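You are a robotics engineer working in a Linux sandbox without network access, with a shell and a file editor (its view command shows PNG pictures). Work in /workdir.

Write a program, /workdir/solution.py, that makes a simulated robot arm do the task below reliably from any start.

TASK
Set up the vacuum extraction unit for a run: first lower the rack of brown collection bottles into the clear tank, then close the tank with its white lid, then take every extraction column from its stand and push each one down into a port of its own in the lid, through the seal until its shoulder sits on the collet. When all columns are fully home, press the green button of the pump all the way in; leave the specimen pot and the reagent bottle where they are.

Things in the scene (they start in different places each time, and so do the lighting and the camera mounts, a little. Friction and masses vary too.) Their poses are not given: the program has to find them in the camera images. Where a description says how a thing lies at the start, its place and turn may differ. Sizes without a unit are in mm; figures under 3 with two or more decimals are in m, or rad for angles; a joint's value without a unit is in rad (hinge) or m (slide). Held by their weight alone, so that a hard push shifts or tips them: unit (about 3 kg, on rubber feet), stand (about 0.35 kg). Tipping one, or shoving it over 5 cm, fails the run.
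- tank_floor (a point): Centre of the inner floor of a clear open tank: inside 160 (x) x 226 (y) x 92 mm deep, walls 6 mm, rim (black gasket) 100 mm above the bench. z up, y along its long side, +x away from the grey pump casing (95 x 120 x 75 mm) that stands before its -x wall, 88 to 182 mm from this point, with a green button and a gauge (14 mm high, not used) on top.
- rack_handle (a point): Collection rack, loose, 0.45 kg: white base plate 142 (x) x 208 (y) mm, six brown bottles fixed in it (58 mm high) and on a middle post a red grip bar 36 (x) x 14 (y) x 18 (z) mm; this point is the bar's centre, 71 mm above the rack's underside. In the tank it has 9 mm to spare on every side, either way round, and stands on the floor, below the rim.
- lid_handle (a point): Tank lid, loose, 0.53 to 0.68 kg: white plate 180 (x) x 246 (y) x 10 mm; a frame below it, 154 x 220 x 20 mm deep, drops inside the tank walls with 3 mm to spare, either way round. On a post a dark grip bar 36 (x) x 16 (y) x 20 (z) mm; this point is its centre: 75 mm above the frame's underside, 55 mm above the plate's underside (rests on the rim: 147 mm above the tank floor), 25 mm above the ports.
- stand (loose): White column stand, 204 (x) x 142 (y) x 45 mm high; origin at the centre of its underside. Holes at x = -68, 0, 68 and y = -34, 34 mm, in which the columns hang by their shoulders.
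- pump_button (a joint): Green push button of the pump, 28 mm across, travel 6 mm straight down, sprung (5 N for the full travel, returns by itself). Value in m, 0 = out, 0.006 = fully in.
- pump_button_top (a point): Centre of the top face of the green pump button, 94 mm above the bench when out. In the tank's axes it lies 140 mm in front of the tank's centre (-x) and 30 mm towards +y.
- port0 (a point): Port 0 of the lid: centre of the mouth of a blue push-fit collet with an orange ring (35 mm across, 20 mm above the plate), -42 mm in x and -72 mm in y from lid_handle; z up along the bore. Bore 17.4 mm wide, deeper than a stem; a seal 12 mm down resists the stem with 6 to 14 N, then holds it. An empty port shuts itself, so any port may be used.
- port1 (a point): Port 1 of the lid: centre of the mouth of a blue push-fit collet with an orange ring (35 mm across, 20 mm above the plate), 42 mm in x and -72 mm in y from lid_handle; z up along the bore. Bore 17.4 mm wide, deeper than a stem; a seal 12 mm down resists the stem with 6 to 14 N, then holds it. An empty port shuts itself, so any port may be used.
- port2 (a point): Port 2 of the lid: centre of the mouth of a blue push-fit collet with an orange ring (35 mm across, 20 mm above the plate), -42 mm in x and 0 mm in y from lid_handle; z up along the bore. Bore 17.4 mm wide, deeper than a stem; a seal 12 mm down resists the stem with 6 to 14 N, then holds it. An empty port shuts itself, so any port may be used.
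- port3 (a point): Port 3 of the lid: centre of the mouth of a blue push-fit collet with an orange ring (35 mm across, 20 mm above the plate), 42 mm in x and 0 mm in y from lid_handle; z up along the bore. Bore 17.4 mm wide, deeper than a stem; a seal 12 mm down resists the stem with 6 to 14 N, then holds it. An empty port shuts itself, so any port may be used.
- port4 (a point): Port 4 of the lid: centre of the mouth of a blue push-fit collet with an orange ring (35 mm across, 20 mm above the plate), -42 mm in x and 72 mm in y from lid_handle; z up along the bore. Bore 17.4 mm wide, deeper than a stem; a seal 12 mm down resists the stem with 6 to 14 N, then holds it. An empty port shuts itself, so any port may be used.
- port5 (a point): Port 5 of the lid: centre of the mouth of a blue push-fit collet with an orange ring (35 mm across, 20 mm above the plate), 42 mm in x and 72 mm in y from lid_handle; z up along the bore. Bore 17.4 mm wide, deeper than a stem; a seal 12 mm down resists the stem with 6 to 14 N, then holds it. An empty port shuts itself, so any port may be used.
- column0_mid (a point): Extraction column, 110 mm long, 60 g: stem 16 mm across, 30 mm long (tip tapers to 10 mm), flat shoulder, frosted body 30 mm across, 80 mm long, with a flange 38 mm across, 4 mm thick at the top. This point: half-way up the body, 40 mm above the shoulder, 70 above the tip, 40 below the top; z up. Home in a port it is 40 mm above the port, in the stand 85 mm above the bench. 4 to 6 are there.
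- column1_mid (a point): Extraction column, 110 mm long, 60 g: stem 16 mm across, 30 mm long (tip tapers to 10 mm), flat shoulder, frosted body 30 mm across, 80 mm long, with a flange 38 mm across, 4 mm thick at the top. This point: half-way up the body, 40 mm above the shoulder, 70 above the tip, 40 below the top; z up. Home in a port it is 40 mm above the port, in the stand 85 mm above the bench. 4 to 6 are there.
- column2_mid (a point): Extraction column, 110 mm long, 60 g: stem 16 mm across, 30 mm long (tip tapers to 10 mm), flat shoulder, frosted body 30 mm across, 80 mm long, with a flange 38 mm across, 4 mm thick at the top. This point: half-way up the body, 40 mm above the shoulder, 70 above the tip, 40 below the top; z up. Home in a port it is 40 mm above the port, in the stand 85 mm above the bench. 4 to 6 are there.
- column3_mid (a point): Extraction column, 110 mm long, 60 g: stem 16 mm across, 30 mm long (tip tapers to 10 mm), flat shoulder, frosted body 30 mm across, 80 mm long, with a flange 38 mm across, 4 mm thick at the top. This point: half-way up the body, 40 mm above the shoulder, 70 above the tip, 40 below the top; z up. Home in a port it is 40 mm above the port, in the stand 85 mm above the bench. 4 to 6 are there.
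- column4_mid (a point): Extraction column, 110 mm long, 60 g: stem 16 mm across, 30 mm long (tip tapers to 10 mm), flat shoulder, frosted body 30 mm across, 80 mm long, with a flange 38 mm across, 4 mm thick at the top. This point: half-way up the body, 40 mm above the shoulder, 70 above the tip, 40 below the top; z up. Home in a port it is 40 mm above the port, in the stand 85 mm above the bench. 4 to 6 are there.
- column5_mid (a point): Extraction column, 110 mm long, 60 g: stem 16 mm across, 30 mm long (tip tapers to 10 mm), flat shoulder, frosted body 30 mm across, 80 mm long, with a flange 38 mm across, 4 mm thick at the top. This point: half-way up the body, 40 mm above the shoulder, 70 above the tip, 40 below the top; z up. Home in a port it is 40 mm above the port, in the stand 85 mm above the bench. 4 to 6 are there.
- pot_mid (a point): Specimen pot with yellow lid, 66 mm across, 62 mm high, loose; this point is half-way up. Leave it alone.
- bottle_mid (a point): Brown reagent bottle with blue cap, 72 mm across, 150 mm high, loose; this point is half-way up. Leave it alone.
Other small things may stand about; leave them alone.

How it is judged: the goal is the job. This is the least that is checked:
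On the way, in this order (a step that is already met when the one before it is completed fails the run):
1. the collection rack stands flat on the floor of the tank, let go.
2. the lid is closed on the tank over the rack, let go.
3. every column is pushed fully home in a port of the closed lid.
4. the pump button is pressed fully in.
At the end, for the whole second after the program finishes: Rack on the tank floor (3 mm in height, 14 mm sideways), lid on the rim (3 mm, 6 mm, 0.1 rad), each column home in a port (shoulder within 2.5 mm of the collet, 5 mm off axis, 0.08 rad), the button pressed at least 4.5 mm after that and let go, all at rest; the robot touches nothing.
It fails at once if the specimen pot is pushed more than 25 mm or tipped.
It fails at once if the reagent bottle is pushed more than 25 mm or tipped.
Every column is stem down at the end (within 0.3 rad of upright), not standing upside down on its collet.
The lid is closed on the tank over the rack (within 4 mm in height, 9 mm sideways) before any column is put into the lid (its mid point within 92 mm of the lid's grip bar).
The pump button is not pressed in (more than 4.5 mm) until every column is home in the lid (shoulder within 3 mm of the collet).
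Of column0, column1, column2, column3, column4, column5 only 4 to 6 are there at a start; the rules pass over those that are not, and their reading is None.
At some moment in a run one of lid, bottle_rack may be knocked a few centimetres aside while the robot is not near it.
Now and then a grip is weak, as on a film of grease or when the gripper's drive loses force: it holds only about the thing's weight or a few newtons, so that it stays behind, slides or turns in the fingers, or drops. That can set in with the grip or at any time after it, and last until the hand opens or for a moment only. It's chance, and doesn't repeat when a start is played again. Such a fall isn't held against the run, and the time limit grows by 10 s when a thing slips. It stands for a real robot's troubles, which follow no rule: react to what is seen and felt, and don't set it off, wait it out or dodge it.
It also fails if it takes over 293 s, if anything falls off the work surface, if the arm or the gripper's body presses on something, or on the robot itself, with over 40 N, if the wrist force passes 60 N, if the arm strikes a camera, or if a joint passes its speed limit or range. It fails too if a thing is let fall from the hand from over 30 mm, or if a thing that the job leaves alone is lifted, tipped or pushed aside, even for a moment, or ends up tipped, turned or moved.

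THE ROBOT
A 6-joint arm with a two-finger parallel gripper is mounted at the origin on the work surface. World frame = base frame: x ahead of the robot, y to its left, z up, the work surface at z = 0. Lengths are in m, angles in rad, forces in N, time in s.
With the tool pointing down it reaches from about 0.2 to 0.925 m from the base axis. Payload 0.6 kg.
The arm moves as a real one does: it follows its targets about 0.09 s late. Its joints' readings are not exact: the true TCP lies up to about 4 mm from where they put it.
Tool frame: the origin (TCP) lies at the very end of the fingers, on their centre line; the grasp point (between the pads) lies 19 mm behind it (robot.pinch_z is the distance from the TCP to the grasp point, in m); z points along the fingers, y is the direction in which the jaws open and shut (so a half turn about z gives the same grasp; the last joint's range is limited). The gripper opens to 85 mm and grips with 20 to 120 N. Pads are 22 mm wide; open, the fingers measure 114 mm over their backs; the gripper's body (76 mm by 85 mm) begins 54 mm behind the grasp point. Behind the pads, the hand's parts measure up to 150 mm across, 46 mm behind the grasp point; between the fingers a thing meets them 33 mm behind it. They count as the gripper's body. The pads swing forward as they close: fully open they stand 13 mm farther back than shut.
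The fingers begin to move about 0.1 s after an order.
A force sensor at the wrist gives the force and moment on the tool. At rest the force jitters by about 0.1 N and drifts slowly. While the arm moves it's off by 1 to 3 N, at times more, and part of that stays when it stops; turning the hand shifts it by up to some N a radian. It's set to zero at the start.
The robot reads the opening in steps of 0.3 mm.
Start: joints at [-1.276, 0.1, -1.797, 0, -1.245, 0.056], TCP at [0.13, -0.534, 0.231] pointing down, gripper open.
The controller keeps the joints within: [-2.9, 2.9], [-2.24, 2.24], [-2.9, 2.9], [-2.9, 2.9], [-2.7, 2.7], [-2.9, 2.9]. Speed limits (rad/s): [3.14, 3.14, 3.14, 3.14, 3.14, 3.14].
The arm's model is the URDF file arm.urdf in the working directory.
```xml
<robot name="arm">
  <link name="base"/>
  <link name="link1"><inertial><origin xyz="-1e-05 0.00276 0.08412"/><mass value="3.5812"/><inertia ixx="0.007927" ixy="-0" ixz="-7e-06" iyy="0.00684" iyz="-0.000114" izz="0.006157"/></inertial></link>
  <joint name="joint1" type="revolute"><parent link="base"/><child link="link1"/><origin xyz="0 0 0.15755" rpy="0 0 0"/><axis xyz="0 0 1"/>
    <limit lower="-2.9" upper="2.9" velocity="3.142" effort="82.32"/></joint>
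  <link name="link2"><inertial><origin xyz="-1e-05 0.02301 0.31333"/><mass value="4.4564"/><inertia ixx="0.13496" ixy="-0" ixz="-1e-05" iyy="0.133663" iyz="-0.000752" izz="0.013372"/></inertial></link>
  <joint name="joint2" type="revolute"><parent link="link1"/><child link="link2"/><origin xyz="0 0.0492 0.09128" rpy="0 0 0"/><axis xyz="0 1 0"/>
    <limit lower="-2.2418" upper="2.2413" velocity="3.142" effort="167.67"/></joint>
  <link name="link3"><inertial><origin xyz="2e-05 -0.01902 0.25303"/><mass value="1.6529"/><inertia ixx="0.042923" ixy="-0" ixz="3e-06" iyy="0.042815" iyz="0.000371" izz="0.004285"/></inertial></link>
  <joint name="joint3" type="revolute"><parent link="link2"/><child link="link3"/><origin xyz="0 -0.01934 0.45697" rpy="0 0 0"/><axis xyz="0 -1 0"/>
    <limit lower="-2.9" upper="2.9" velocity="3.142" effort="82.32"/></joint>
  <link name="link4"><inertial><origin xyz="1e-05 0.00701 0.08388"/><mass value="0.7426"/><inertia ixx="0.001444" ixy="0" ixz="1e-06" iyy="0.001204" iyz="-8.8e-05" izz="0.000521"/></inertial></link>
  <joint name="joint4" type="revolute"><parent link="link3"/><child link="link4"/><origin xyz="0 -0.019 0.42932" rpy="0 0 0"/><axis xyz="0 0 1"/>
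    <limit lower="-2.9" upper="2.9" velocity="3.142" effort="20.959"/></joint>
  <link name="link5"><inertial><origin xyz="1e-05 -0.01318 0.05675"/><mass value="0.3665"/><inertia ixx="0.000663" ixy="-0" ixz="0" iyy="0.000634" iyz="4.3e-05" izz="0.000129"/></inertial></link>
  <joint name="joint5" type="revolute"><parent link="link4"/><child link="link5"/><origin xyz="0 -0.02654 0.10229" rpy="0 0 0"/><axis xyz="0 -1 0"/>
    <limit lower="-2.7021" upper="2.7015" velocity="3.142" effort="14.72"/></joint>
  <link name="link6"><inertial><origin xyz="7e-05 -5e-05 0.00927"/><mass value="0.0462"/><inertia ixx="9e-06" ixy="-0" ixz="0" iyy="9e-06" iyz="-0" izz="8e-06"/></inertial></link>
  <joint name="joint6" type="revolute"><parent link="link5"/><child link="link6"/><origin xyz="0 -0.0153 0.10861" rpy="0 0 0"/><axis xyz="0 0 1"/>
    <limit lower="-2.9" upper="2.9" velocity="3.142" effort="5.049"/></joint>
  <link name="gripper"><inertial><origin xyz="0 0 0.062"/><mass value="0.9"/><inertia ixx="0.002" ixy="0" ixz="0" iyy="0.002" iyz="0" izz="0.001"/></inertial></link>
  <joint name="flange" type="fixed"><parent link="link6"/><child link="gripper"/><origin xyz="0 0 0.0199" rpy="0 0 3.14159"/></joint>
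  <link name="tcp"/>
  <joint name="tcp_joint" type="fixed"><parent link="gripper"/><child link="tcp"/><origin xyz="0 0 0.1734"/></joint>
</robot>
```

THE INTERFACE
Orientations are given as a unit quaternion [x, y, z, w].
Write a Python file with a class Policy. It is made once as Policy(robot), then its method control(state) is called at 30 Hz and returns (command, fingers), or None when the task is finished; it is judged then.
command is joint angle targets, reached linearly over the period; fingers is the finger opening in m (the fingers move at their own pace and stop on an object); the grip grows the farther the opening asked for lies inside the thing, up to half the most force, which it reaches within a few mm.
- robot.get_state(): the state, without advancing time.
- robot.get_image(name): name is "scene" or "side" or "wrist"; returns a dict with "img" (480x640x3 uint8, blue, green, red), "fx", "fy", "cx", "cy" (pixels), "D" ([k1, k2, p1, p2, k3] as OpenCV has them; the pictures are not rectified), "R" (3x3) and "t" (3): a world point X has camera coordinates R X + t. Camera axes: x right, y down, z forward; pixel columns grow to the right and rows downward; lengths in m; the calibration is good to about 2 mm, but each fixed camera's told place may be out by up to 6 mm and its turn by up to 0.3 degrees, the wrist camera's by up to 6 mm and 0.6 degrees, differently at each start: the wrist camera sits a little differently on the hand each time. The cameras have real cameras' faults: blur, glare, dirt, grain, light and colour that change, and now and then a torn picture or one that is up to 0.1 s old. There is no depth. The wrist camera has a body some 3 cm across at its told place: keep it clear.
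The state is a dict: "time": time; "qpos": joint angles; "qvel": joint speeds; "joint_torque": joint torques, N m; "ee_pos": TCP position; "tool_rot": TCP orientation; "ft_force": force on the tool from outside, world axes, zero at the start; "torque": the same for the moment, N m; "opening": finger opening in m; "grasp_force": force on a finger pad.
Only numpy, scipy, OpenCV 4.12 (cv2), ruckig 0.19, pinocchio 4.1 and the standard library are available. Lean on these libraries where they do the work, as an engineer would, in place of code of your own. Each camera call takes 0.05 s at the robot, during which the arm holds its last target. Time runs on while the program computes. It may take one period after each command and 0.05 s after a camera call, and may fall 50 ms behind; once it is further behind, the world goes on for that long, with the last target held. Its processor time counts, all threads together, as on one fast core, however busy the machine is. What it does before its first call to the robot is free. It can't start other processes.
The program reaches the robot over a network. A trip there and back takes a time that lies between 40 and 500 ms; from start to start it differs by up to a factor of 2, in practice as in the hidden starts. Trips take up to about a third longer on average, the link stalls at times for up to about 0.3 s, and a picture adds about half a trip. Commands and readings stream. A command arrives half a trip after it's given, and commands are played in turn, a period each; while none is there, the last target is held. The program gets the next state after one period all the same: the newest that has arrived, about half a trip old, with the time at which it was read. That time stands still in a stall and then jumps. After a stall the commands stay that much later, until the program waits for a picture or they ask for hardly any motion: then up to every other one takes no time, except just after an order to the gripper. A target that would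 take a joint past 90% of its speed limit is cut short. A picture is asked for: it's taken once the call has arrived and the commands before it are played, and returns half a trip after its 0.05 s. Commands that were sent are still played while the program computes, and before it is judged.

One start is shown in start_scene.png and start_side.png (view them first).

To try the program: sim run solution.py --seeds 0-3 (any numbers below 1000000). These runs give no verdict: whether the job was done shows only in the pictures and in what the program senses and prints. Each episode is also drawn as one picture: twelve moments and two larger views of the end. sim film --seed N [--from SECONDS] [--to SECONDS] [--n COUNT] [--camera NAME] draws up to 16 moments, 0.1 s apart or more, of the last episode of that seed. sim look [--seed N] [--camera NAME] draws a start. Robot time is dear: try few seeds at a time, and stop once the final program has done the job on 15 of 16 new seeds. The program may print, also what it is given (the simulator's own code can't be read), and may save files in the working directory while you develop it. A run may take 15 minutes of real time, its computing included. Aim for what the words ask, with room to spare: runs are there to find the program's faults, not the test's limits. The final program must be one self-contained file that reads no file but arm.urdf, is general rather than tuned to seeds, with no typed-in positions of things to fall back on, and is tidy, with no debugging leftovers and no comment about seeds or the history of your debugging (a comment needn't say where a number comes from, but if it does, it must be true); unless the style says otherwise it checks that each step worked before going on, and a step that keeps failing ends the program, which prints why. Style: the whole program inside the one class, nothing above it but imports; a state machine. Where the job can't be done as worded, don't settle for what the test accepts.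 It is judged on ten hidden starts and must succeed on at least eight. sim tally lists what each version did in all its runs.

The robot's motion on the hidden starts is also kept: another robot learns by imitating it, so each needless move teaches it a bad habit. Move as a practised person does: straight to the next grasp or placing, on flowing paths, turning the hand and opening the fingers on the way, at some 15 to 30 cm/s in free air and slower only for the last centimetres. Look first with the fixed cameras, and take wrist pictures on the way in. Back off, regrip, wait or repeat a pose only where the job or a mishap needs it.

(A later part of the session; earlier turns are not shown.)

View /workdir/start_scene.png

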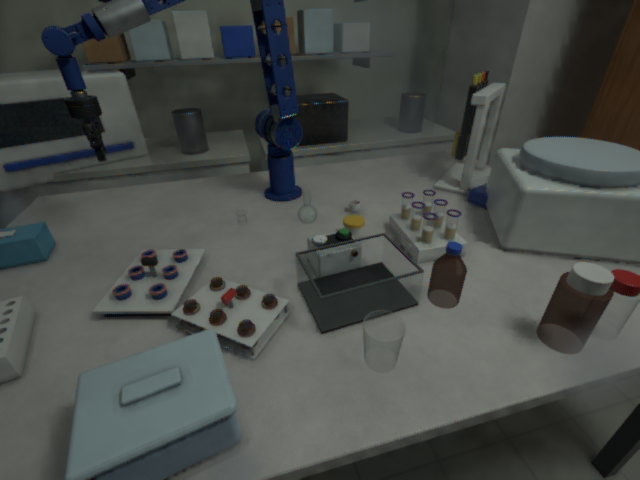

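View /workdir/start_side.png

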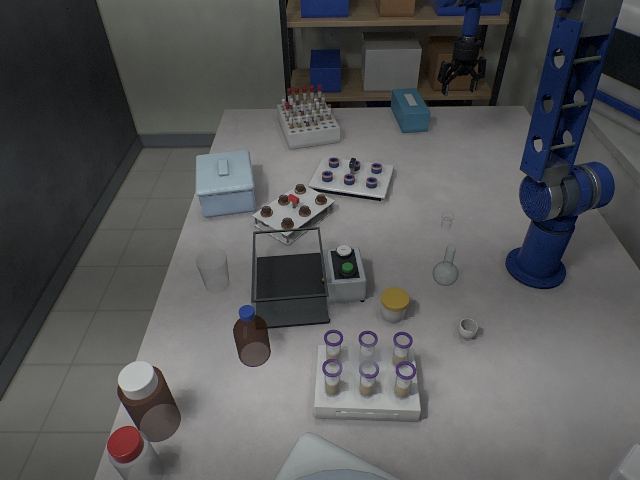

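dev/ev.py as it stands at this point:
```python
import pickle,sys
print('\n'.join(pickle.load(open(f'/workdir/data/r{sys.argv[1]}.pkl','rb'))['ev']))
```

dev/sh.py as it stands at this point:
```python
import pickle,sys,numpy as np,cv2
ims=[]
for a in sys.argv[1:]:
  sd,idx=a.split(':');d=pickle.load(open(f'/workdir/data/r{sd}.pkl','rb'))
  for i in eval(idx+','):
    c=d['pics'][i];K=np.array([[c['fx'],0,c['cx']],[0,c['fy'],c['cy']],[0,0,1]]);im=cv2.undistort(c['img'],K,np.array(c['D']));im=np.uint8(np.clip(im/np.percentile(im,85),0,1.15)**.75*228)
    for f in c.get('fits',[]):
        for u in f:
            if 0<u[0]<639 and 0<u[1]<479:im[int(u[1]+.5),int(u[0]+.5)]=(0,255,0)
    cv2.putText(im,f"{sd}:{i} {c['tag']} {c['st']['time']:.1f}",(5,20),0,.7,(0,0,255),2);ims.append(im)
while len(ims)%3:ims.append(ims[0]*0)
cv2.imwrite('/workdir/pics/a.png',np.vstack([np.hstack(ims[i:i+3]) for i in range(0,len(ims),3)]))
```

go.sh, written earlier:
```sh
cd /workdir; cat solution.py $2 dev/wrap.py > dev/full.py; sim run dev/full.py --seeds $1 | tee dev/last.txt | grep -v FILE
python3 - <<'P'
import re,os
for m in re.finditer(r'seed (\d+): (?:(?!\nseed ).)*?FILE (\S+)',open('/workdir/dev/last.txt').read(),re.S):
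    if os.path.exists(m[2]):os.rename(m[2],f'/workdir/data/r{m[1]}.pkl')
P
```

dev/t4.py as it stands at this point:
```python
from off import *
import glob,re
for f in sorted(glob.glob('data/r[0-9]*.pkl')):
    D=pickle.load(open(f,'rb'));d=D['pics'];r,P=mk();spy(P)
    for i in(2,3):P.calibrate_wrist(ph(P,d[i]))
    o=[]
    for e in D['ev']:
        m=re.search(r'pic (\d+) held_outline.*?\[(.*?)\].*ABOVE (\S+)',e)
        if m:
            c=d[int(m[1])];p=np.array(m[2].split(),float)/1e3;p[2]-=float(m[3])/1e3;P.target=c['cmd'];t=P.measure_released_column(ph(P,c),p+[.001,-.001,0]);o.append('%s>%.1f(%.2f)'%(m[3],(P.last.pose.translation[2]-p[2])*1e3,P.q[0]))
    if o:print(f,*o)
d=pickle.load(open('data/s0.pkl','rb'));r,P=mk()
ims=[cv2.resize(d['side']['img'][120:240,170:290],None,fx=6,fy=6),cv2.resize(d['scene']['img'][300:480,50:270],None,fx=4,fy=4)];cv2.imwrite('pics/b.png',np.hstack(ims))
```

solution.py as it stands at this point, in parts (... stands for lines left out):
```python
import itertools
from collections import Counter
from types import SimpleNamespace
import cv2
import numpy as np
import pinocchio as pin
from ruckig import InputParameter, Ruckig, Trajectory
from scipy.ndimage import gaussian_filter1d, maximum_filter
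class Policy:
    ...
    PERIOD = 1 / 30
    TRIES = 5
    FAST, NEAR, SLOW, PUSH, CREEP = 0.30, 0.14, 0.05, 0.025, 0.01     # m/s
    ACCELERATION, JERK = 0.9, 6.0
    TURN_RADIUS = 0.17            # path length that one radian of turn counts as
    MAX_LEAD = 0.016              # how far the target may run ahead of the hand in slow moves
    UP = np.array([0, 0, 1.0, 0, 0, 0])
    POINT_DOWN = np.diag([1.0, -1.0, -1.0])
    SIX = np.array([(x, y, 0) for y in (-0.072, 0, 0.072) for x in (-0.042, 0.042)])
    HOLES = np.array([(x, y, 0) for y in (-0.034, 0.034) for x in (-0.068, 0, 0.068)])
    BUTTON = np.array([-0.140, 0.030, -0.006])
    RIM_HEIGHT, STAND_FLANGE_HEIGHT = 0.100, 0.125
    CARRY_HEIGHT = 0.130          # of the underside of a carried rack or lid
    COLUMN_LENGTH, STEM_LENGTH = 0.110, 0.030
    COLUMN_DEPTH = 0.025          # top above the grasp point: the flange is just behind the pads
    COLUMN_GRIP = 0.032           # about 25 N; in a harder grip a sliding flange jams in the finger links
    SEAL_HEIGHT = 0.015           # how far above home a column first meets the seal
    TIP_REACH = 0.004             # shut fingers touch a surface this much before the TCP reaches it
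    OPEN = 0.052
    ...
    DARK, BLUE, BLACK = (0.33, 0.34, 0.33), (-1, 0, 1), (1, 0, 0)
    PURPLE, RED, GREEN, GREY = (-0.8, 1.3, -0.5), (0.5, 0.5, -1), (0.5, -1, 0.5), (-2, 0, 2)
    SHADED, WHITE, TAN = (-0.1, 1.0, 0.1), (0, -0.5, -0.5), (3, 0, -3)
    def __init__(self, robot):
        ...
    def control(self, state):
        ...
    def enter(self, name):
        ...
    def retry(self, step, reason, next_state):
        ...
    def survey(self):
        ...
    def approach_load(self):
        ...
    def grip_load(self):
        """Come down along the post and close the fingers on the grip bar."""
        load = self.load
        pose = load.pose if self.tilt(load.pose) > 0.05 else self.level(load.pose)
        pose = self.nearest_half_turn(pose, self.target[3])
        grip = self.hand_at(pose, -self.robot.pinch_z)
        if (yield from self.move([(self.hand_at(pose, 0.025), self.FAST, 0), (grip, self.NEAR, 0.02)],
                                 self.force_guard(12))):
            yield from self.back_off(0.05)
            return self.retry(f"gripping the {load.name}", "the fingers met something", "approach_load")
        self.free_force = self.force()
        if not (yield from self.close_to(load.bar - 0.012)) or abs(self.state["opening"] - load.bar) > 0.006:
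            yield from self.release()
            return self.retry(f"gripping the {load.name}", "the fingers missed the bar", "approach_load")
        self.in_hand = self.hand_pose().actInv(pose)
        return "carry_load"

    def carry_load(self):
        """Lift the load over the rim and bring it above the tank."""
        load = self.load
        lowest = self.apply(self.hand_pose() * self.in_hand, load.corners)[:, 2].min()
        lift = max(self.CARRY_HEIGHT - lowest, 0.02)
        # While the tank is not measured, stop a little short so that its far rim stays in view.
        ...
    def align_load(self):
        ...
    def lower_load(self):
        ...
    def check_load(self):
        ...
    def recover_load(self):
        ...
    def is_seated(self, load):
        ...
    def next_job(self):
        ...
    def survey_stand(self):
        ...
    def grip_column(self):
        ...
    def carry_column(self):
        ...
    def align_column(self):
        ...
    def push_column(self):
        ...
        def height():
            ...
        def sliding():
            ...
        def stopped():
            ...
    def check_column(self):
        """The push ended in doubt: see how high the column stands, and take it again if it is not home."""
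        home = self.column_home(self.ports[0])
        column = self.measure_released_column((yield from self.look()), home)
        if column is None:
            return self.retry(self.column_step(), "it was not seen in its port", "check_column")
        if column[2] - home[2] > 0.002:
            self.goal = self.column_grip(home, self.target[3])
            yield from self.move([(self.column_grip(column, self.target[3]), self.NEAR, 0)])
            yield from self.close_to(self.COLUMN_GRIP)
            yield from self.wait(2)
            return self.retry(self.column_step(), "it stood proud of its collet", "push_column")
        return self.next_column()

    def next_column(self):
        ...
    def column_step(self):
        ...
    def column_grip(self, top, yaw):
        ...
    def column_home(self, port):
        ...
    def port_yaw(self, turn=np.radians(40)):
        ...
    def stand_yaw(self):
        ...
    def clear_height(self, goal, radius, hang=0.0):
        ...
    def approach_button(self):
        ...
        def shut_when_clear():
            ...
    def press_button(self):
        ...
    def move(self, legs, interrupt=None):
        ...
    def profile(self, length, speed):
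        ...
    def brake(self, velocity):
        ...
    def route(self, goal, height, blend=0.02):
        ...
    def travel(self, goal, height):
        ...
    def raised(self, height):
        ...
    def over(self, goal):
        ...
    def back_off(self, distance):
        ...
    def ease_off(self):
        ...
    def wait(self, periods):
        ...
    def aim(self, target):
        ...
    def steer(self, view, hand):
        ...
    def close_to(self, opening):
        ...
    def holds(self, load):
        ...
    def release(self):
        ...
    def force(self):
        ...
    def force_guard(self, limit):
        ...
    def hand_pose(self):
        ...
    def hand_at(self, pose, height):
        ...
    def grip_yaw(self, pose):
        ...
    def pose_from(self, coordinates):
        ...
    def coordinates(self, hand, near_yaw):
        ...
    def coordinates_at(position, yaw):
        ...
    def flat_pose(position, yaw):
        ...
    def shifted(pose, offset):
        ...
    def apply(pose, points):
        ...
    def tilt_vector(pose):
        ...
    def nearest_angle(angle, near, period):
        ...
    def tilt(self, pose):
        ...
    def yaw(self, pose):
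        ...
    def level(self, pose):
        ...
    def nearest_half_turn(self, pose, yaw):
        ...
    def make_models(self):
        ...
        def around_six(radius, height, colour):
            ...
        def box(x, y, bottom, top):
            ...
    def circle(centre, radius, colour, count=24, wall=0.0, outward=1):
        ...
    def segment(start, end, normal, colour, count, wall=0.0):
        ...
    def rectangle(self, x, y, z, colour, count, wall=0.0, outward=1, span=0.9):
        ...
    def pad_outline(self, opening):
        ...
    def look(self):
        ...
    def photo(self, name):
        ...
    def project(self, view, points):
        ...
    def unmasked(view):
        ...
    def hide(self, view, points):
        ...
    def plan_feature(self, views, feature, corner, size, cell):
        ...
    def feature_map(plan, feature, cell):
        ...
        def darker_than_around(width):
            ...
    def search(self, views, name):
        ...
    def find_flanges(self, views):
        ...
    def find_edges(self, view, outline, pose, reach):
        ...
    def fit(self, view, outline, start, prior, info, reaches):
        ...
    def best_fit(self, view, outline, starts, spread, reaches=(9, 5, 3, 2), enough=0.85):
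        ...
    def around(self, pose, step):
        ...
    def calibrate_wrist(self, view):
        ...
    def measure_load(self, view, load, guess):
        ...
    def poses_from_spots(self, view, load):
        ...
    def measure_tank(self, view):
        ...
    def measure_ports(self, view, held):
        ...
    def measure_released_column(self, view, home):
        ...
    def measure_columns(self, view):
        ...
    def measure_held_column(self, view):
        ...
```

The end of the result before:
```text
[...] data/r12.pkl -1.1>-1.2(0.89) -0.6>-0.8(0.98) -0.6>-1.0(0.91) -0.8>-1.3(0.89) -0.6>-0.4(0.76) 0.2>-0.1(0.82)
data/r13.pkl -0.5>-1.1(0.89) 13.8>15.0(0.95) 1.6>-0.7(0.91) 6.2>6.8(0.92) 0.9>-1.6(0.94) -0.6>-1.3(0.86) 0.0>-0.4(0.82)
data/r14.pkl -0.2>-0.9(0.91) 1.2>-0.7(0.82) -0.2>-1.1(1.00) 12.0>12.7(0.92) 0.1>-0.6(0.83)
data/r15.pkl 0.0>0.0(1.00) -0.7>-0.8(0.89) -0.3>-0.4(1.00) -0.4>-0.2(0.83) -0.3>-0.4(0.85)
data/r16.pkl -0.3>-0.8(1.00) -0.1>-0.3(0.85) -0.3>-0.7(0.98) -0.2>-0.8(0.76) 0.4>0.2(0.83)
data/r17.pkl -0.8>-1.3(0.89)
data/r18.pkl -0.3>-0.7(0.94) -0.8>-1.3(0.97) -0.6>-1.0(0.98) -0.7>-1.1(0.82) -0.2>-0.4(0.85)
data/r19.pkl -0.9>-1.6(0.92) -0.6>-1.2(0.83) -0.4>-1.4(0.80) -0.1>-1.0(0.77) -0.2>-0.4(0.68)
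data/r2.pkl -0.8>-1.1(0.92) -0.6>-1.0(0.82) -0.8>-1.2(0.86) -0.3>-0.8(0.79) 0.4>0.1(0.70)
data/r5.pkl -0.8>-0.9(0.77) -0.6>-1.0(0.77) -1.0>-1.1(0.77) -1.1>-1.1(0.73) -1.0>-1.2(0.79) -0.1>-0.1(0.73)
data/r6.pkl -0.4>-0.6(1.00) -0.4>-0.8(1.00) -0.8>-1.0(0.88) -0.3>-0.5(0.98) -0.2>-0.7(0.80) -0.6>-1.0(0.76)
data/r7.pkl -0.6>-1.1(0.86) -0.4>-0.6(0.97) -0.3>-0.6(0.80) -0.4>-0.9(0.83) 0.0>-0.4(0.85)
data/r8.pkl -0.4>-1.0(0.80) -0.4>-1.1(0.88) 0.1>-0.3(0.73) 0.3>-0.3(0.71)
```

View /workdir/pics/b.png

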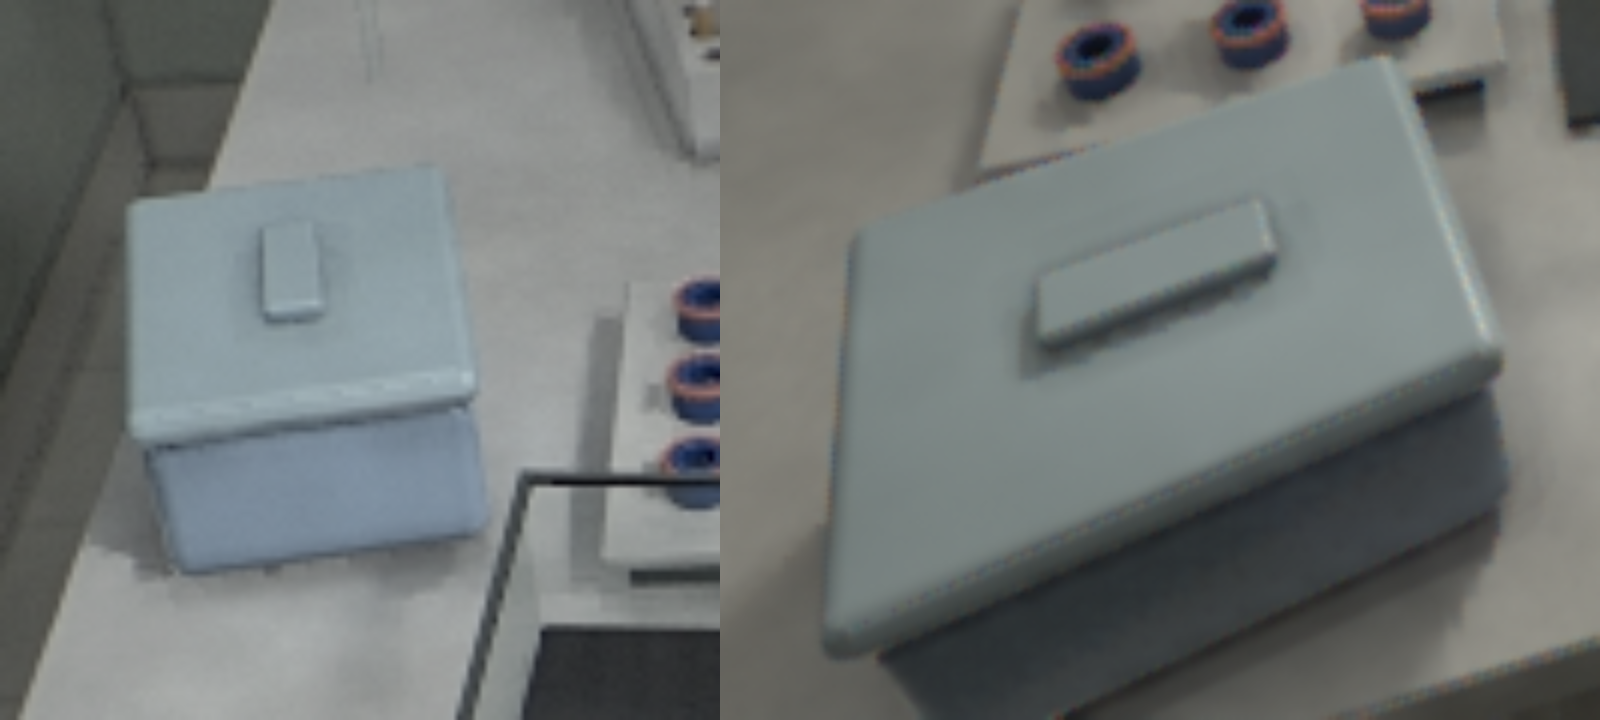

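```bash
cd /workdir; sed -i 's/if column\[2\] - home\[2\] > 0.002:/if column[2] - home[2] > 0.0012:/' solution.py; python3 - <<'E'
import pickle,numpy as np,cv2
d=pickle.load(open('data/s0.pkl','rb'))
PM=lambda c:np.array([[c['fx'],0,c['cx']],[0,c['fy'],c['cy']],[0,0,1]])@np.c_[c['R'],c['t']]
for a,b in(((248,182),(217,315)),((242.5,147.5),(83,358))):
    X=cv2.triangulatePoints(PM(d['side']),PM(d['scene']),np.array(a,float),np.array(b,float));print((X[:3]/X[3]).ravel())
E
cat > dev/x2.py <<'E'


class Policy(Policy):
    """dev only: let the load slide out once at some distance from the tank"""
    dropped=set();left=0
    def control(s,st):
        r=super().control(st)
        if r is None:return r
        if not hasattr(s,'dist'):
            g=np.random.default_rng();s.dist={'rack':g.uniform(.02,.22),'lid':g.uniform(.01,.22)};print('drop at',s.dist)
        if s.running and s.running.__name__=='carry_load' and s.load.name not in s.dropped and np.linalg.norm(s.target[:2]-s.tank.translation[:2])<s.dist[s.load.name]:
            s.dropped.add(s.load.name);s.left=9
        if s.left>0:
            s.left-=1;return r[0],s.load.bar+.0003
        return r
    def survey_stand(s):
        yield
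        print('both placed');return 'done'
E
bash dev/go.sh 20-21 dev/x2.py
```

```text
[ 0.76183292 -0.25182697  0.09855985]
[ 0.80123022 -0.45059356  0.09760444]
seed 20: ran (38.53 s, 0.87 s of it while the program computed)
  peaks (forces smoothed over 0.04 s; joint_speed as a share of its limit): {'wrist_N': 12.2, 'joint_speed': 0.29}
  printed:
    drop at {'rack': 0.15708798735050855, 'lid': 0.19624905164411602}
    6.4 Trying carrying the rack again: it slipped out of the fingers.
    9.0 Trying finding the rack again: it was not under the hand.
    22.3 Trying carrying the lid again: it slipped out of the fingers.
    24.5 Trying finding the lid again: it was not under the hand.
    28.0 Trying finding the lid again: it was not under the hand.
    30.9 Trying finding the lid again: it was not under the hand.
    33.7 Trying finding the lid again: it was not under the hand.
    36.7 Stopped: finding the lid failed 5 times, last because it was not under the hand.
seed 21: ran (27.94 s, 0.32 s of it while the program computed)
  peaks (forces smoothed over 0.04 s; joint_speed as a share of its limit): {'wrist_N': 8.43, 'joint_speed': 0.41}
  printed:
    drop at {'rack': 0.1594493830439311, 'lid': 0.016287490387450934}
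    7.0 Trying carrying the rack again: it slipped out of the fingers.
    9.0 Trying finding the rack again: it was not under the hand.
    both placed
seed 20 drawn, picture: /workdir/pics/film_46_20.png
seed 21 drawn, picture: /workdir/pics/film_46_21.png
2 run
```

```bash
cd /workdir; python3 dev/ev.py 20 | cut -c1-130; python3 dev/ev.py 21 | cut -c1-130; python3 dev/sh.py 20:4,5,6,11,12,13 21:4,5,6
```

View /workdir/pics/a.png

```text
0.6 > approach_load tcp [ 129.9 -533.8  230.6] F [-0.  -0.1 -0. ] open 85.5 g 0
2.1    pic 3 rack q 0.88 204 [ 370.5 -400.1   69.3] yaw -7.2 tilt [13.5 -6. ]
2.1 > grip_load tcp [ 376.2 -398.9  158.1] F [ 0.5 -0.1  0.2] open 52.0 g 0
4.0 > carry_load tcp [ 370.4 -400.2   50.5] F [-0.4 -1.  -1.9] open 13.2 g 61
6.4 > recover_load tcp [581.9 -76.6 183.5] F [-0.6  0.6  0.6] open 2.3 g 0
6.4    pic 4 rack q 0.02 5 [577.  -71.5  72.9] yaw 1.6 tilt [27.6 22.2]
6.4    pic 4 rack q 0.14 33 [ 636.1 -138.2  183.1] yaw -4.7 tilt [286.1 456.3]
6.4 RETRY carrying the rack it slipped out of the fingers approach_load
6.4 > approach_load tcp [581.9 -76.6 183.5] F [-0.6  0.6  0.6] open 2.3 g 0
7.7    pic 5 rack q 0.08 20 [559.3 -81.3  45.5] yaw 1.6 tilt [ 116.5 -149.1]
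7.7    pic 5 rack q 0.14 33 [ 629.8 -148.   168. ] yaw -3.7 tilt [230.5 482.2]
9.0    pic 6 rack q 0.11 35 [574.1 -82.3  60.2] yaw -2.1 tilt [ 87.8 -62.1]
9.0    pic 6 rack q 0.77 120 [ 528.7 -151.2  169.1] yaw 178.6 tilt [-4.6 -7.5]
9.0 RETRY finding the rack it was not under the hand approach_load
9.0 > approach_load tcp [582.2 -76.5 270.1] F [-1.  -0.6 -0.2] open 52.0 g 0
10.2    pic 7 rack q 0.87 221 [ 530.2 -152.7  170. ] yaw 178.5 tilt [13.1 -2.3]
10.2 > grip_load tcp [ 528.5 -151.6  254.2] F [-0.4 -0.5 -0.4] open 52.0 g 0
11.9 > carry_load tcp [ 530.  -152.9  151. ] F [-0.   0.4  0.6] open 13.2 g 61
13.0 > align_load tcp [596.2 -54.3 182.7] F [ 0.5  0.2 -3.9] open 13.2 g 61
13.1    pic 8 rack q 0.72 107 [599.6 -50.1 202.2] yaw -1.9 tilt [-0.7 14.9] hand [  1.   -0.1 -20.2]
13.1    pic 8 rack q 0.71 107 [599.6 -50.1 202.2] yaw -1.9 tilt [-1.9 15. ] hand [  0.9  -0.2 -20.1]
13.1    pic 8 rim_outline q 0.74 66 [606.9 -50.2 100. ] yaw -2.7 tilt [0. 0.] hand [ 8.3 -0.3 82.1]
13.1    pic 8 rim_outline q 0.74 66 [606.9 -50.2 100. ] yaw -2.7 tilt [0. 0.] hand [ 8.3 -0.3 82.1]
13.1    pic 8 rim_outline q 0.74 66 [606.9 -50.2 100. ] yaw -2.7 tilt [0.  0.1] hand [ 8.3 -0.3 82.1]
13.1    pic 8 rim_outline q 0.79 70 [607.  -49.9  99.2] yaw -2.7 tilt [0.1 0.3] hand [ 8.4 -0.6 82.8]
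13.1 > lower_load tcp [598.7 -50.1 182.1] F [-0.8 -0.2 -4.4] open 13.2 g 61
15.7 > check_load tcp [606.8 -50.5  58.3] F [-0.6 -0.6  0.1] open 41.1 g 0 dz 0.3
16.8    pic 9 rim_outline q 0.82 148 [607.  -49.8  99.2] yaw -2.7 tilt [-0.  0.]
16.8    pic 9 rim_outline q 0.83 150 [607.  -49.9  99.2] yaw -2.7 tilt [-0.  0.]
16.8    pic 9 rim_outline q 0.83 149 [607.  -49.9  99.3] yaw -2.7 tilt [-0.  0.]
16.8    pic 9 rim_outline q 0.84 151 [607.  -50.   99.7] yaw -2.7 tilt [0.  0.1]
16.8    pic 9 rack q 0.89 230 [607.1 -50.1  77.7] yaw -2.9 tilt [13.4 -3.3]
16.8 > approach_load tcp [606.6 -50.5 170.4] F [-0.6 -0.4 -0.5] open 52.0 g 0
18.7    pic 10 lid q 0.18 42 [ 604.7 -346.3   75.3] yaw -4.2 tilt [ 37.2 -36.2]
18.7    pic 10 lid q 0.98 238 [ 602.8 -336.3   74.2] yaw 175.1 tilt [4.5 2.5]
18.7 > grip_load tcp [ 605.6 -348.2  159.7] F [-0.4 -0.4  0.5] open 52.0 g 0
20.4 > carry_load tcp [ 602.7 -336.2   55.3] F [ 0.7 -0.3 -1.1] open 14.8 g 59
22.2 > recover_load tcp [606.7 -98.5 187.3] F [-0.5  0.6  0.9] open 3.9 g 0
22.3    pic 11 lid q 0.11 32 [598.3 -98.1  56.9] yaw -1.6 tilt [-128.5  -60.7]
22.3    pic 11 lid q 0.26 69 [603.7 -53.2  72.7] yaw -4.5 tilt [ 97.5 -70.7]
22.3 RETRY carrying the lid it slipped out of the fingers approach_load
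22.3 > approach_load tcp [607.  -73.6 187.3] F [ 0.6  0.8 -0.2] open 3.9 g 0
23.3    pic 12 lid q 0.07 17 [ 608.2 -100.    72.6] yaw -3.4 tilt [59.  44.6]
23.3    pic 12 lid q 0.32 81 [605.9 -50.2  73.6] yaw 176.6 tilt [27.4  3.8]
24.5    pic 13 lid q 0.12 35 [598.8 -98.7  47.9] yaw -1.7 tilt [ 81.5 121.4]
24.5    pic 13 lid q 0.28 80 [603.1 -50.1  69.2] yaw 176.2 tilt [ 42.9 -29.4]
24.5 RETRY finding the lid it was not under the hand approach_load
24.5 > approach_load tcp [607.6 -98.6 260.6] F [-1.1 -0.4  0.4] open 52.0 g 0
26.8    pic 16 lid q 0.05 12 [588.8 155.6  59.6] yaw 74.2 tilt [32.6 16.4]
26.8    pic 16 lid q 0.04 10 [590.6 152.1  43.7] yaw 72.8 tilt [ -3.3 -29.8]
28.0    pic 17 lid q 0.09 25 [581.4 166.9  99.2] yaw 72.8 tilt [-43.3 -20.2]
28.0    pic 17 lid q 0.09 26 [581.7 167.2 101.7] yaw 72.4 tilt [-34.9   2.7]
28.0 RETRY finding the lid it was not under the hand approach_load
28.0 > approach_load tcp [588.4 162.  270.4] F [ 0.2 -1.1 -0.1] open 52.0 g 0
29.7    pic 20 lid q 0.05 12 [525.5 243.5  65.8] yaw 68.9 tilt [182.7  33.8]
29.7    pic 20 lid q 0.07 19 [525.5 242.   61. ] yaw 70.9 tilt [203.5 -22.6]
30.9    pic 21 lid q 0.09 26 [521.9 237.8  77.8] yaw 69.7 tilt [219.4  77.5]
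30.9    pic 21 lid q 0.14 39 [515.8 238.9 107.4] yaw 69.7 tilt [421.8  79. ]
30.9 RETRY finding the lid it was not under the hand approach_load
30.9 > approach_load tcp [522.6 249.4 263.3] F [-0.1 -1.1  0.2] open 52.0 g 0
32.5    pic 24 lid q 0.07 17 [523.1 244.1  88.3] yaw 66.6 tilt [262.9 132.5]
32.5    pic 24 lid q 0.11 26 [522.7 245.8 100.9] yaw 65.1 tilt [374.1 190.4]
33.7    pic 25 lid q 0.10 29 [521.4 236.8  53.6] yaw 69.8 tilt [126.7  22.3]
33.7    pic 25 lid q 0.09 27 [520.1 235.1  54.9] yaw 70.6 tilt [169.    4.4]
33.7 RETRY finding the lid it was not under the hand approach_load
33.7 > approach_load tcp [522.3 249.2 270.5] F [ 0.  -1.4  0.1] open 52.0 g 0
35.3    pic 28 lid q 0.07 15 [525.3 241.2  75.2] yaw 70.9 tilt [201.9  67.7]
35.3    pic 28 lid q 0.09 20 [526.3 241.4  82.2] yaw 71.6 tilt [223.2 114.9]
36.7    pic 29 lid q 0.11 31 [520.6 236.   53.6] yaw 70.1 tilt [141.1  16.1]
36.7    pic 29 lid q 0.11 31 [519.7 234.4  53.4] yaw 70.9 tilt [175.4  -3.9]
36.7 RETRY finding the lid it was not under the hand approach_load
36.7 > stopped tcp [522.3 249.2 270.5] F [-0.4 -1.4 -0.3] open 52.0 g 0
0.6 > approach_load tcp [ 129.9 -533.8  230.6] F [ 0.   0.1 -0.1] open 85.5 g 0
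3.0    pic 3 rack q 0.30 72 [ 587.  -247.8   58.6] yaw 17.2 tilt [-25.4  41. ]
3.0    pic 3 rack q 0.89 213 [ 589.6 -251.6   69.2] yaw 17.5 tilt [ 2.9 -4.9]
3.0 > grip_load tcp [ 584.4 -240.9  159.2] F [ 0.2  1.9 -0.2] open 52.0 g 0
4.8 > carry_load tcp [ 589.4 -251.7   50.3] F [ 2.4 -0.6 -1.8] open 13.2 g 62
6.8 > recover_load tcp [557.6  42.3 183.6] F [-0.3  0.9 -0.6] open 2.0 g 0
7.0    pic 4 rack q 0.06 18 [556.5  40.   52.8] yaw 0.6 tilt [18.7 23.6]
7.0    pic 4 rack q 0.07 21 [560.7  40.7  58.1] yaw 0.0 tilt [50.5 47.5]
7.0 RETRY carrying the rack it slipped out of the fingers approach_load
7.0 > approach_load tcp [555.3  63.3 183.6] F [ 0.1  1.9 -0.6] open 2.0 g 0
7.8    pic 5 rack q 0.04 10 [556.4  39.4  58.9] yaw 0.7 tilt [ 72.3 -35.7]
7.8    pic 5 rack q 0.12 18 [ 553.5 -126.9  108.9] yaw 164.1 tilt [432.6 194.7]
9.0    pic 6 rack q 0.05 17 [558.9  44.1  66.7] yaw 1.3 tilt [-1.6 -6.3]
9.0    pic 6 rack q 0.22 40 [395.9 311.5  47.4] yaw 90.5 tilt [-94.2 138.9]
9.0 RETRY finding the rack it was not under the hand approach_load
9.0 > approach_load tcp [557.8  42.4 270.4] F [-0.1  0.5 -0.2] open 52.0 g 0
11.1    pic 9 rack q 0.20 49 [ 573.7 -200.4   57.5] yaw 7.1 tilt [25.3 87.1]
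11.1    pic 9 rack q 0.65 146 [ 573.6 -147.6  116. ] yaw 0.9 tilt [637.3 -12.7]
11.1 > grip_load tcp [ 574.5 -190.8  161.9] F [-0.2 -0.7 -0.2] open 52.0 g 0
13.1 > carry_load tcp [ 573.9 -136.3  100.9] F [0.2 0.3 0.1] open 13.2 g 61
15.0 > align_load tcp [553.   70.3 183.5] F [ 0.4  1.6 -4.5] open 13.2 g 61
15.1    pic 10 rack q 0.71 107 [553.6  72.8 203.8] yaw 2.1 tilt [-19.9  44. ] hand [  0.4  -0.4 -21.7]
15.1    pic 10 rack q 0.71 106 [553.7  72.8 203.8] yaw 2.1 tilt [-20.4  44.6] hand [  0.4  -0.4 -21.7]
15.1    pic 10 rim_outline q 0.99 101 [573.   65.4 100. ] yaw 1.2 tilt [0. 0.] hand [19.6  7.7 82.1]
15.1    pic 10 rim_outline q 0.99 101 [573.   65.4 100. ] yaw 1.2 tilt [0. 0.] hand [19.6  7.7 82.1]
15.1    pic 10 rim_outline q 0.99 101 [573.   65.4 100. ] yaw 1.2 tilt [0. 0.] hand [19.6  7.7 82.1]
15.1    pic 10 rim_outline q 0.99 101 [573.   65.4 100. ] yaw 1.2 tilt [0.2 0.2] hand [19.6  7.7 82.1]
15.1 > lower_load tcp [553.   73.4 182.3] F [-0.1  0.4 -4.4] open 13.2 g 61
17.8 > check_load tcp [574.4  65.1  57.5] F [0.1 0.2 0.3] open 42.4 g 0 dz 0.1
18.8    pic 11 rim_outline q 0.89 156 [573.2  65.7 100. ] yaw 1.2 tilt [0. 0.]
18.8    pic 11 rim_outline q 0.89 156 [573.2  65.7 100. ] yaw 1.2 tilt [0. 0.]
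18.8    pic 11 rim_outline q 0.89 156 [573.2  65.7 100. ] yaw 1.2 tilt [0. 0.]
18.8    pic 11 rim_outline q 0.89 156 [573.2  65.7  99.8] yaw 1.2 tilt [ 0.1 -0.6]
18.8    pic 11 rack q 0.94 226 [575.   65.3  77.8] yaw 1.3 tilt [1.5 0.4]
18.8 > approach_load tcp [574.6  64.7 170.3] F [-0.  -0.2 -0.1] open 52.0 g 0
21.2    pic 12 lid q 0.14 31 [ 429.1 -373.8   78.4] yaw 19.2 tilt [ 58.8 163. ]
21.2    pic 12 lid q 0.98 259 [ 435.5 -369.3   74.7] yaw 18.6 tilt [-2.  -5.5]
21.2 > grip_load tcp [ 422.3 -372.   159.8] F [ 0.1 -0.1  0.1] open 52.0 g 0
22.8 > carry_load tcp [ 435.3 -369.    55.8] F [-1.7  1.7 -0.7] open 14.8 g 59
25.4 > align_load tcp [572.2  63.2 187.3] F [0.5 0.2 0.6] open 16.4 g 0
25.6    pic 13 lid q 0.08 12 [568.5  68.2 205.3] yaw -2.9 tilt [  54.4 -106.3] hand [ -4.9  -1.9 -18.2]
25.6    pic 13 lid q 0.97 150 [572.   65.9 155.1] yaw -178.0 tilt [-0.5  0. ] hand [-1.5  0.5 32.1]
25.6 > lower_load tcp [573.5  66.6 187.4] F [-0.   0.3  0.2] open 16.4 g 0
26.4 > check_load tcp [573.   65.9 186.6] F [-0.2 -0.   0.1] open 41.1 g 0 dz 0.9
26.4    pic 14 lid q 0.95 144 [572.   65.9 155. ] yaw 2.0 tilt [-0.2 -1.3]
26.4    pic 14 lid q 0.95 144 [572.   65.9 155. ] yaw 2.0 tilt [-0.1 -1. ]
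26.4 > survey_stand tcp [573.   65.9 186.6] F [-0.2 -0.   0.1] open 41.1 g 0
26.6 > done tcp [573.   65.9 186.6] F [-0.2 -0.   0.2] open 52.0 g 0
```

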